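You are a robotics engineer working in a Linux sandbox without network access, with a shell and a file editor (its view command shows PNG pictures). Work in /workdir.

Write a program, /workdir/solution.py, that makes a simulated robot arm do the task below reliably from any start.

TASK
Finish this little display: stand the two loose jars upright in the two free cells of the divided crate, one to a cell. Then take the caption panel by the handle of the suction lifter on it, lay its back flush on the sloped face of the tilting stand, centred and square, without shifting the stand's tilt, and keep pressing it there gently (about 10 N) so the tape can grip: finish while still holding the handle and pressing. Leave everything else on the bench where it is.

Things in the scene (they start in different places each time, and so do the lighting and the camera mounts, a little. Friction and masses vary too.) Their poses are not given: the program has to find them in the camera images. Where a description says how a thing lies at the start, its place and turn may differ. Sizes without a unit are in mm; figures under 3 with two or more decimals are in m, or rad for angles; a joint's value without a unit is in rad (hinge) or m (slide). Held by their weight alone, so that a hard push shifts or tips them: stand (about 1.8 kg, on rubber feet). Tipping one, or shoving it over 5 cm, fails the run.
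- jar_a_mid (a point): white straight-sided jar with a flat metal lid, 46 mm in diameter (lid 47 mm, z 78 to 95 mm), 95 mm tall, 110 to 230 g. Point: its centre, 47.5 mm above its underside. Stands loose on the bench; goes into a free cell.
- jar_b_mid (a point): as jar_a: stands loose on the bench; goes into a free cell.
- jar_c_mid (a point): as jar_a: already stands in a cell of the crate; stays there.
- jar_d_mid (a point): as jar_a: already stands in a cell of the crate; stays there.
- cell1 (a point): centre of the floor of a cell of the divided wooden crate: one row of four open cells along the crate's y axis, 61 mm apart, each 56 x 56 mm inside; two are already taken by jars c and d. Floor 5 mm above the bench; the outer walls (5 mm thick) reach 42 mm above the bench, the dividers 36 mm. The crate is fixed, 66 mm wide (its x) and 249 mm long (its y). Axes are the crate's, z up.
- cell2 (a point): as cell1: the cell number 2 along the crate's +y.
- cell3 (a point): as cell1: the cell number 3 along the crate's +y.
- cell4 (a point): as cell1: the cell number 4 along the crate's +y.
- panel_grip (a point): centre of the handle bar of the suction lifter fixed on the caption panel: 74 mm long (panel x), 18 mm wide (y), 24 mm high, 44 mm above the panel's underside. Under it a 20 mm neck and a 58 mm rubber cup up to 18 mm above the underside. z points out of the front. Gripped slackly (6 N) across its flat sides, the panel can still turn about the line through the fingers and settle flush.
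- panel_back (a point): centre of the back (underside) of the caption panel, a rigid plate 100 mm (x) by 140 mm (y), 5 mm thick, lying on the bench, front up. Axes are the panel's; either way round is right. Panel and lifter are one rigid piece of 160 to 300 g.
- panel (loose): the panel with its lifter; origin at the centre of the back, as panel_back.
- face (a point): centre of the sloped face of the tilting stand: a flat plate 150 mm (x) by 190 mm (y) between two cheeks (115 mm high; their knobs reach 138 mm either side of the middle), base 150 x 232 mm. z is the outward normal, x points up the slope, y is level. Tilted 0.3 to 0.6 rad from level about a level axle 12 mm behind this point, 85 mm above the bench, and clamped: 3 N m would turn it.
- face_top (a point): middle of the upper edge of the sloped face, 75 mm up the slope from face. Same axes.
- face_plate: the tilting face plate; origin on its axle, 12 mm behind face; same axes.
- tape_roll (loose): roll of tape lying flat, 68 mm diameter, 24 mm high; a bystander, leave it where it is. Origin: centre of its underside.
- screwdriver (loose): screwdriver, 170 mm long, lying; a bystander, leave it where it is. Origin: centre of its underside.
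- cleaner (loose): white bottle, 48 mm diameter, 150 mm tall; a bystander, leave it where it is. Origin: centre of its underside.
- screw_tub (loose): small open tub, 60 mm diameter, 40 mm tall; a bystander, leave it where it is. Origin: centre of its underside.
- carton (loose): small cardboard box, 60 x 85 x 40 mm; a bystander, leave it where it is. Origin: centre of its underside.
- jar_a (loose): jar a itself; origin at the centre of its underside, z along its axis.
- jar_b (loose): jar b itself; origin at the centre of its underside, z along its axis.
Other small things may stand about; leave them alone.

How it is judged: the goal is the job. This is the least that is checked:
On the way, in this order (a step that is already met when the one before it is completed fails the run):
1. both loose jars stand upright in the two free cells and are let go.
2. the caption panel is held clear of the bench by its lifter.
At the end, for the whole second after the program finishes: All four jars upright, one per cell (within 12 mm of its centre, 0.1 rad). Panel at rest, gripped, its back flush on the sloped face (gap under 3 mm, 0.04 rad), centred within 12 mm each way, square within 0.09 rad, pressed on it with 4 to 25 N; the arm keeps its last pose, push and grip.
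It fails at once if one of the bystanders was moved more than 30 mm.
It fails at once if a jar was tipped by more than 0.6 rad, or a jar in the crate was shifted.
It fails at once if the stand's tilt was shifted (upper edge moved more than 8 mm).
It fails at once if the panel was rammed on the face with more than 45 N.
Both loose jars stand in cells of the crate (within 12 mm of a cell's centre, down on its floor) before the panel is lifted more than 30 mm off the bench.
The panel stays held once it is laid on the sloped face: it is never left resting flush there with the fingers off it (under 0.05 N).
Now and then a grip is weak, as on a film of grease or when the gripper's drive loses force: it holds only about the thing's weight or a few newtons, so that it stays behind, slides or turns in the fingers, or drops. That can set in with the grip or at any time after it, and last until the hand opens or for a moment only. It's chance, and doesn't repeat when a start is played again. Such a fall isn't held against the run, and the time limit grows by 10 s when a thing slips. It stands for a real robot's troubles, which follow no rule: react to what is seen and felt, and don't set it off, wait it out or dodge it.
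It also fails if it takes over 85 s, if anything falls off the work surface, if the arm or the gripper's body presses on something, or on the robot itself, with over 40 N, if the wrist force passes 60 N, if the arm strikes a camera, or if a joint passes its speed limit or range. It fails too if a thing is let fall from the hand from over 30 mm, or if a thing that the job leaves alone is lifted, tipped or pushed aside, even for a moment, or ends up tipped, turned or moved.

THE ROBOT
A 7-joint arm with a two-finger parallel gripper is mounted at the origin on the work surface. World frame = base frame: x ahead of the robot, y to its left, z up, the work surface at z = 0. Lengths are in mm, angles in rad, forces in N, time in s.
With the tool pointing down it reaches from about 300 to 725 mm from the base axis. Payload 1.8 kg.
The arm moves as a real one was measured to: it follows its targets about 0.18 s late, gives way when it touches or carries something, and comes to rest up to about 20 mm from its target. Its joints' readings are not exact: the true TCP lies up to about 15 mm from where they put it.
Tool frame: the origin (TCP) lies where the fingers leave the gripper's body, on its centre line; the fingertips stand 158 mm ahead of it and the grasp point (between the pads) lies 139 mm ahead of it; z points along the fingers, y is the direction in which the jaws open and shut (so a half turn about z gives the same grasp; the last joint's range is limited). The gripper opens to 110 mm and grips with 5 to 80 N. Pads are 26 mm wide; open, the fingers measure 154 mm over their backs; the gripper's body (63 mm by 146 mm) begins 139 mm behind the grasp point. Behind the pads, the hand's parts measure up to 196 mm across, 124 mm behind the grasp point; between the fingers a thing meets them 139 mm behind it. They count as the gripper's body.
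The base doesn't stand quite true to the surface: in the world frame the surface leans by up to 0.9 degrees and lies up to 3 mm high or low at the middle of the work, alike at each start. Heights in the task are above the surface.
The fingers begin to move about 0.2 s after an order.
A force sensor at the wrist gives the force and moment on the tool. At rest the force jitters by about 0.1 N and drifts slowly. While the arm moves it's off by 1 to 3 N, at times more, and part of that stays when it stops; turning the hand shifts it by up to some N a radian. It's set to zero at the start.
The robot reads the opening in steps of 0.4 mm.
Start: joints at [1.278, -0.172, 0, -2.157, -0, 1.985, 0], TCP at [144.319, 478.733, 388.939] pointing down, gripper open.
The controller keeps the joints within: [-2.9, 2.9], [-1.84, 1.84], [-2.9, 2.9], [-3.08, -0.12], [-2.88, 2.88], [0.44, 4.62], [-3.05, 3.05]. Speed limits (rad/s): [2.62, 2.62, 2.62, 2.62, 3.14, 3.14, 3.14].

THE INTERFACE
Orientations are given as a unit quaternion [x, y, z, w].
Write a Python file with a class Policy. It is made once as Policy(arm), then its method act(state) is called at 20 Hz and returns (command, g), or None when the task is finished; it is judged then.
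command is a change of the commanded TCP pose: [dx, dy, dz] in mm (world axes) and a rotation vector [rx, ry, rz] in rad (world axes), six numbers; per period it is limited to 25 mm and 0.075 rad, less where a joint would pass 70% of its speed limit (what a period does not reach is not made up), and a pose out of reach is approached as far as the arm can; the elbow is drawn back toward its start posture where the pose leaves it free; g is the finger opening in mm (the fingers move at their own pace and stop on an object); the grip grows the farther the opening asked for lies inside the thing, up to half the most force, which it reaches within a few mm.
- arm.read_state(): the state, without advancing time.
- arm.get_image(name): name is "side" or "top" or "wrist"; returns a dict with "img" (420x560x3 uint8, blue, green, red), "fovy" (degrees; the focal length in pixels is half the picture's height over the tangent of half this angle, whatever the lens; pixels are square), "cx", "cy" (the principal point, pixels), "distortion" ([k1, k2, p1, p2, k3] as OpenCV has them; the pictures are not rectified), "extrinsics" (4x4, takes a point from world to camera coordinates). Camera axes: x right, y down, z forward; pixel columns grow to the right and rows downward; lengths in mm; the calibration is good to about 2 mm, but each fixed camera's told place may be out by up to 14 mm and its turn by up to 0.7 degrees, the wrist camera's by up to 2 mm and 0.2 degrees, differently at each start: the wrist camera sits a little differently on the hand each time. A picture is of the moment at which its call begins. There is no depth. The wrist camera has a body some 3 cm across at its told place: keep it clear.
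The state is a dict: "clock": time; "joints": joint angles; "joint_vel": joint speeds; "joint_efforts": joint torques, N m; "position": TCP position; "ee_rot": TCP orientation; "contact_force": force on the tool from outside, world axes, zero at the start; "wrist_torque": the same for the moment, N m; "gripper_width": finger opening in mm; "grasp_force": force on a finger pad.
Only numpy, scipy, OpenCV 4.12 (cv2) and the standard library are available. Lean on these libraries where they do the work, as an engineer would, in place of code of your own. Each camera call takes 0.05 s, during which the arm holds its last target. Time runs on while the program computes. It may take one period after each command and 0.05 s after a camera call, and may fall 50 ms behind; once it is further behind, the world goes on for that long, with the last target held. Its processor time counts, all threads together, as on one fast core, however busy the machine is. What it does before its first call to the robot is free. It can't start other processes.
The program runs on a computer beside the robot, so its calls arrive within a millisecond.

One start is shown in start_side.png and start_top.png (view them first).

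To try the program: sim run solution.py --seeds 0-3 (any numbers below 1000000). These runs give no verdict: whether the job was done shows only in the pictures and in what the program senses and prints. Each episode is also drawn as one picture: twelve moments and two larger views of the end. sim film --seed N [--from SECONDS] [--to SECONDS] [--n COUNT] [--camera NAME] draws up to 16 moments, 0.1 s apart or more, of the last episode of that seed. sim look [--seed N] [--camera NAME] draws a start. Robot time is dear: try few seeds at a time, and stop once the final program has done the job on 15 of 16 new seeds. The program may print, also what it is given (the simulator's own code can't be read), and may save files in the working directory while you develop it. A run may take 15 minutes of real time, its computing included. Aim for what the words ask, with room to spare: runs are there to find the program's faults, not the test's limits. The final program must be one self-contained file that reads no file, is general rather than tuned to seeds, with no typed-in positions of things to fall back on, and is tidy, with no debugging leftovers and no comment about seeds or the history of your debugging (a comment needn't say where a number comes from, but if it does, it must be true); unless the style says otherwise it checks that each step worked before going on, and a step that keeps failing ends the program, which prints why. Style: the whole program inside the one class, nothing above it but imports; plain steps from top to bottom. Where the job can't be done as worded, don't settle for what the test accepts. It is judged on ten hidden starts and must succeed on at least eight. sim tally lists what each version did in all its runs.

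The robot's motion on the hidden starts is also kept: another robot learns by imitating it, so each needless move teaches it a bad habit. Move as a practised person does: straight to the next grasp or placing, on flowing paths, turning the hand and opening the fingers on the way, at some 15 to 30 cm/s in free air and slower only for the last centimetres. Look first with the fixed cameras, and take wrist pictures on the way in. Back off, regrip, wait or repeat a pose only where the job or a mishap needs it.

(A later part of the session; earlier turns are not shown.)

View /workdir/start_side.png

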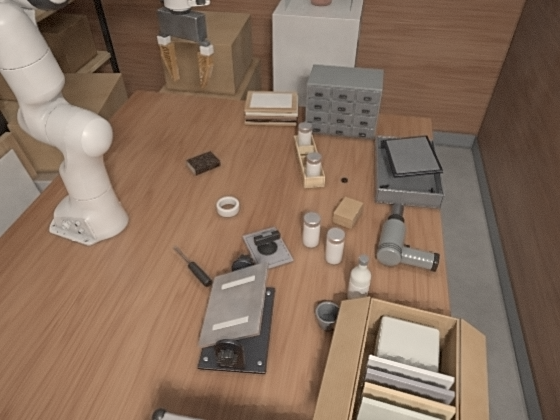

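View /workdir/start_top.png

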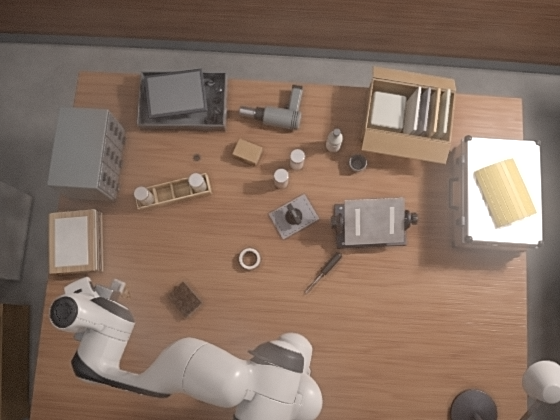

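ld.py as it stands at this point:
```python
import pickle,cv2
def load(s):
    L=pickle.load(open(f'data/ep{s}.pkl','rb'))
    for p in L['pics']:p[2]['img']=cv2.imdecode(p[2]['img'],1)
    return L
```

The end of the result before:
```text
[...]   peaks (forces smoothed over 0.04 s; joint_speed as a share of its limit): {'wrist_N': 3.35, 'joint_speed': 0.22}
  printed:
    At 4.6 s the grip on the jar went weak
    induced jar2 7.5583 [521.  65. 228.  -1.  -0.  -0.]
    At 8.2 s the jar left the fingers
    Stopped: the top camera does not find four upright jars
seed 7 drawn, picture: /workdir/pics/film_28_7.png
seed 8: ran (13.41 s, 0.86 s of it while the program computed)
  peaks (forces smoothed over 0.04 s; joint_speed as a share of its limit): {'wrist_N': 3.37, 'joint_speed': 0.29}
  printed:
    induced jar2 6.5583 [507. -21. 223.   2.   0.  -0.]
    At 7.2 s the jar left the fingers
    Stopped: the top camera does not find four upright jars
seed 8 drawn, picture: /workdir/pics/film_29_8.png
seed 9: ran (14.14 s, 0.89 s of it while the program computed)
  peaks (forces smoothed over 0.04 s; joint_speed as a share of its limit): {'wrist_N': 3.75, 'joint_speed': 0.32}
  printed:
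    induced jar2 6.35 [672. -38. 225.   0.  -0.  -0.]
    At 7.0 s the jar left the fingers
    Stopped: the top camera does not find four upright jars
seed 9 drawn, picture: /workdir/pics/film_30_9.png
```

```bash
cd /workdir; python3 - <<'E'
from ld import load
import cv2,numpy as np
rows=[]
for s in (7,8,9):
    L=load(s);t=[p for p in L['pics'] if p[1]=='top'][-1];w=[p for p in L['pics'] if p[1]=='wrist']
    rows.append(np.hstack([w[-4][2]['img'],w[-1][2]['img'],cv2.resize(t[2]['img'][100:310,140:420],None,fx=2,fy=2)]))
cv2.imwrite('pics/a.png',np.vstack(rows))
E
python3 show.py 7 lL 4.3 6.5 | cut -c1-160; sim film --seed 8 --from 6.7 --to 8.2 --n 16 --camera side; sim tally
```

View /workdir/pics/a.png

```text
4.31   541   176    64  -322   -15    -9 |   -0.4   -0.4   -2.3     2     3    -2 |   -0.9   -2.7   -0.6 | 34 43.8 40.0 place_jar:163 move:346
4.36   541   176    64  -323   -14    -8 |   -0.4   -0.4   -2.2     1     3    -1 |   -0.9   -2.7   -1.4 | 34 43.8 40.0 place_jar:163 move:346
4.41   541   176    64  -324   -15    -8 |   -0.4   -0.4   -2.4    -1     3    -1 |   -0.8   -2.9   -1.8 | 34 43.8 40.0 place_jar:163 move:346
4.46   541   176    65  -325   -16   -11 |   -0.4   -0.7   -3.4    -2     2    -4 |   -0.5   -2.6   -2.7 | 34 43.8 40.0 place_jar:163 move:346
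4.51   541   175    67  -327   -17   -14 |   -0.4   -1.0   -4.8    -4     1    -7 |   -1.1   -2.6   -2.9 | 34 42.7 41.1 place_jar:163 move:346
4.56   541   176    71  -328   -17   -16 |   -0.5   -0.7   -6.1    -5     1    -9 |   -1.1   -2.5   -2.5 | 34 43.5 24.1 recover:238 move:346
4.61   541   176    76  -328   -17   -17 |   -0.4   -0.1   -7.2    -5     1   -10 |   -1.6   -2.0   -3.0 | 34 43.5 22.8 recover:238 move:346
4.66   541   177    83  -328   -16   -17 |   -0.1    0.6   -8.0    -5     2   -10 |   -1.2   -2.3   -3.6 | 34 43.5 22.6 recover:238 move:346
4.71   541   178    92  -326   -15   -16 |    0.2    1.3   -8.7    -3     2    -9 |   -0.3   -2.7   -1.6 | 34 43.5 22.6 recover:238 move:346
4.76   542   178   101  -326   -15   -13 |    0.7    1.9   -9.4    -3     3    -6 |   -0.8   -1.8   -1.2 | 34 43.5 22.6 recover:239 wait:353
4.81   542   179   109  -327   -16    -7 |    1.2    2.4   -8.1    -4     2    -0 |   -1.7   -1.6    1.3 | 34 43.5 22.6 recover:239 wait:353
4.86   544   179   116  -328   -22     1 |    3.2    2.8   -5.0    -5    -4     8 |   -1.8   -2.4    0.4 | 34 43.5 22.6 recover:239 wait:353
4.91   545   179   118  -329   -25     5 |    4.2    2.5   -1.0    -6    -7    12 |   -0.5   -2.7    1.2 | 34 43.5 22.6 recover:239 wait:353
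4.96   545   178   118  -329   -24     5 |    4.0    1.6    2.3    -6    -7    12 |   -0.7   -2.6    1.2 | 34 43.5 22.6 recover:239 wait:353
5.01   544   177   114  -329   -23     4 |    2.9    0.6    4.4    -6    -5    11 |   -0.8   -2.3    1.2 | 34 43.5 22.6 recover:239 wait:353
5.06   543   176   108  -328   -21     2 |    1.5   -0.3    5.3    -5    -4     9 |   -1.4   -2.5    0.0 | 34 43.5 22.6 recover:239 wait:353
5.11   541   175   100  -327   -21     0 |    0.1   -0.9    5.5    -4    -3     7 |   -0.7   -2.6   -0.3 | 34 43.5 22.6 recover:239 wait:353
5.16   540   175    90  -326   -21    -2 |   -1.1   -1.2    5.8    -3    -3     5 |   -1.1   -3.4   -2.1 | 34 43.5 22.6 recover:239 wait:353
5.21   539   175    80  -324   -20    -5 |   -2.2   -1.4    4.4    -1    -2     2 |   -0.8   -3.3   -2.6 | 34 43.5 22.6 recover:239 wait:353
5.26   538   175    71  -323   -18    -9 |   -2.9   -1.4    1.1     0    -1    -2 |   -0.9   -2.6   -2.4 | 34 43.5 22.6 recover:239 wait:353
5.31   537   175    64  -321   -15   -15 |   -3.9   -1.6   -3.5     2     3    -8 |   -2.0   -3.8   -0.9 | 76 43.5 22.6 recover:243 wait:353
5.36   537   175    59  -321   -12   -18 |   -4.2   -1.5   -7.2     3     6   -11 |   -0.9   -3.3   -0.4 | 76 43.5 22.5 recover:243 wait:353
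5.41   538   175    58  -320   -11   -19 |   -3.6   -1.2   -8.5     3     7   -12 |   -1.4   -2.7    0.6 | 76 43.5 22.5 recover:243 wait:353
5.46   539   175    59  -321   -11   -17 |   -2.7   -1.0   -8.0     2     6   -10 |   -0.7   -2.2   -1.7 | 76 43.5 22.6 recover:243 wait:353
5.51   539   175    60  -321   -13   -15 |   -1.8   -0.9   -6.9     2     5    -8 |   -0.9   -2.0   -1.2 | 76 43.5 22.6 recover:243 wait:353
5.56   540   175    61  -322   -14   -13 |   -1.0   -0.9   -5.5     1     4    -6 |   -1.4   -2.4   -0.8 | 76 52.5 0.0 recover:243 wait:353
5.61   541   175    63  -323   -16   -11 |   -0.1   -0.8   -3.7    -0     2    -4 |   -1.0   -2.7   -1.0 | 76 66.9 0.0 recover:243 wait:353
5.71   543   176    67  -324   -21    -5 |    1.6   -0.3    0.2    -1    -3     2 |   -0.7   -2.9    0.2 | 76 74.8 0.0 pick:137 move:346
5.76   543   176    68  -324   -22    -3 |    2.2    0.1    1.6    -1    -4     4 |   -1.1   -2.5    0.6 | 34 75.6 0.0 pick:141 wait:353
5.81   544   177    69  -324   -23    -2 |    2.5    0.5    2.5    -1    -5     6 |   -1.0   -2.6    0.6 | 34 76.0 0.0 pick:141 wait:353
5.86   544   177    69  -324   -23    -1 |    2.5    0.8    2.7    -1    -5     6 |   -0.9   -2.3    0.7 | 34 76.0 0.0 pick:141 wait:353
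5.91   543   177    69  -323   -22    -1 |    2.2    1.1    2.5    -0    -5     6 |   -0.9   -2.4    0.3 | 34 76.0 0.0 pick:141 wait:353
5.96   542   177    68  -323   -21    -2 |    1.6    1.3    2.2     0    -3     5 |   -1.4   -2.7    0.1 | 34 76.0 0.0 pick:141 wait:353
6.01   542   177    68  -323   -19    -3 |    0.9    1.3    1.7     0    -1     5 |   -0.9   -2.5    0.5 | 34 66.9 0.0 pick:141 wait:353
6.06   541   177    67  -323   -18    -3 |    0.3    1.3    1.2     0     0     4 |   -1.1   -2.4   -0.2 | 34 49.9 0.1 pick:141 wait:353
6.11   540   177    67  -323   -18    -4 |    0.3    1.3    1.1     1     0     4 |   -0.9   -2.2    2.1 | 34 42.7 40.0 place_jar:163 move:346
6.21   540   177    67  -322   -18    -4 |    0.7    1.6    1.6     1     1     4 |   -1.2   -1.9    1.7 | 34 42.7 40.0 place_jar:163 move:346
6.26   540   177    67  -321   -18    -4 |    0.9    1.7    1.9     2     1     4 |   -0.9   -2.0    0.1 | 34 42.7 40.0 place_jar:163 move:346
6.31   540   176    67  -321   -18    -5 |    1.0    1.6    1.8     3     0     3 |   -0.8   -2.2   -1.0 | 34 42.7 40.0 place_jar:163 move:346
6.36   540   176    67  -321   -18    -8 |    0.6    0.9    0.4     2     1     0 |   -1.1   -2.2   -1.7 | 34 42.7 40.0 place_jar:163 move:346
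6.41   539   175    68  -323   -17   -11 |   -0.1    0.1   -1.7     0     1    -3 |   -0.9   -2.9   -2.5 | 34 42.7 40.0 place_jar:163 move:346
picture: /workdir/pics/part_1_8.png
version 1, probe.py: 2 runs, on seeds 0-1; peak wrist force 0 N, highest fall 0 mm, largest shift of a thing to be left alone 0 mm
version 2, probe.py: 16 runs, on seeds 0-15; peak wrist force 0 N, highest fall 0 mm, largest shift of a thing to be left alone 0 mm
version 3, probe.py: 1 runs, on seeds 0; peak wrist force 2 N, highest fall 0 mm, largest shift of a thing to be left alone 0 mm
version 4, dev.py: 1 runs, on seeds 0; peak wrist force 9 N, highest fall 1 mm, largest shift of a thing to be left alone 2 mm
version 5, dev.py: 1 runs, on seeds 1; peak wrist force 11 N, highest fall 8 mm, largest shift of a thing to be left alone 1 mm
version 6, dev.py: 1 runs, on seeds 1; peak wrist force 10 N, highest fall 0 mm, largest shift of a thing to be left alone 0 mm
version 7, dev.py: 1 runs, on seeds 2; peak wrist force 9 N, highest fall 0 mm, largest shift of a thing to be left alone 0 mm
version 8, dev.py: 4 runs, on seeds 3-6; peak wrist force 10 N, highest fall 0 mm, largest shift of a thing to be left alone 0 mm
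version 9, dev.py: 3 runs, on seeds 7-9; peak wrist force 4 N, highest fall 128 mm, largest shift of a thing to be left alone 0 mm
The program as it stands hasn't run.
```

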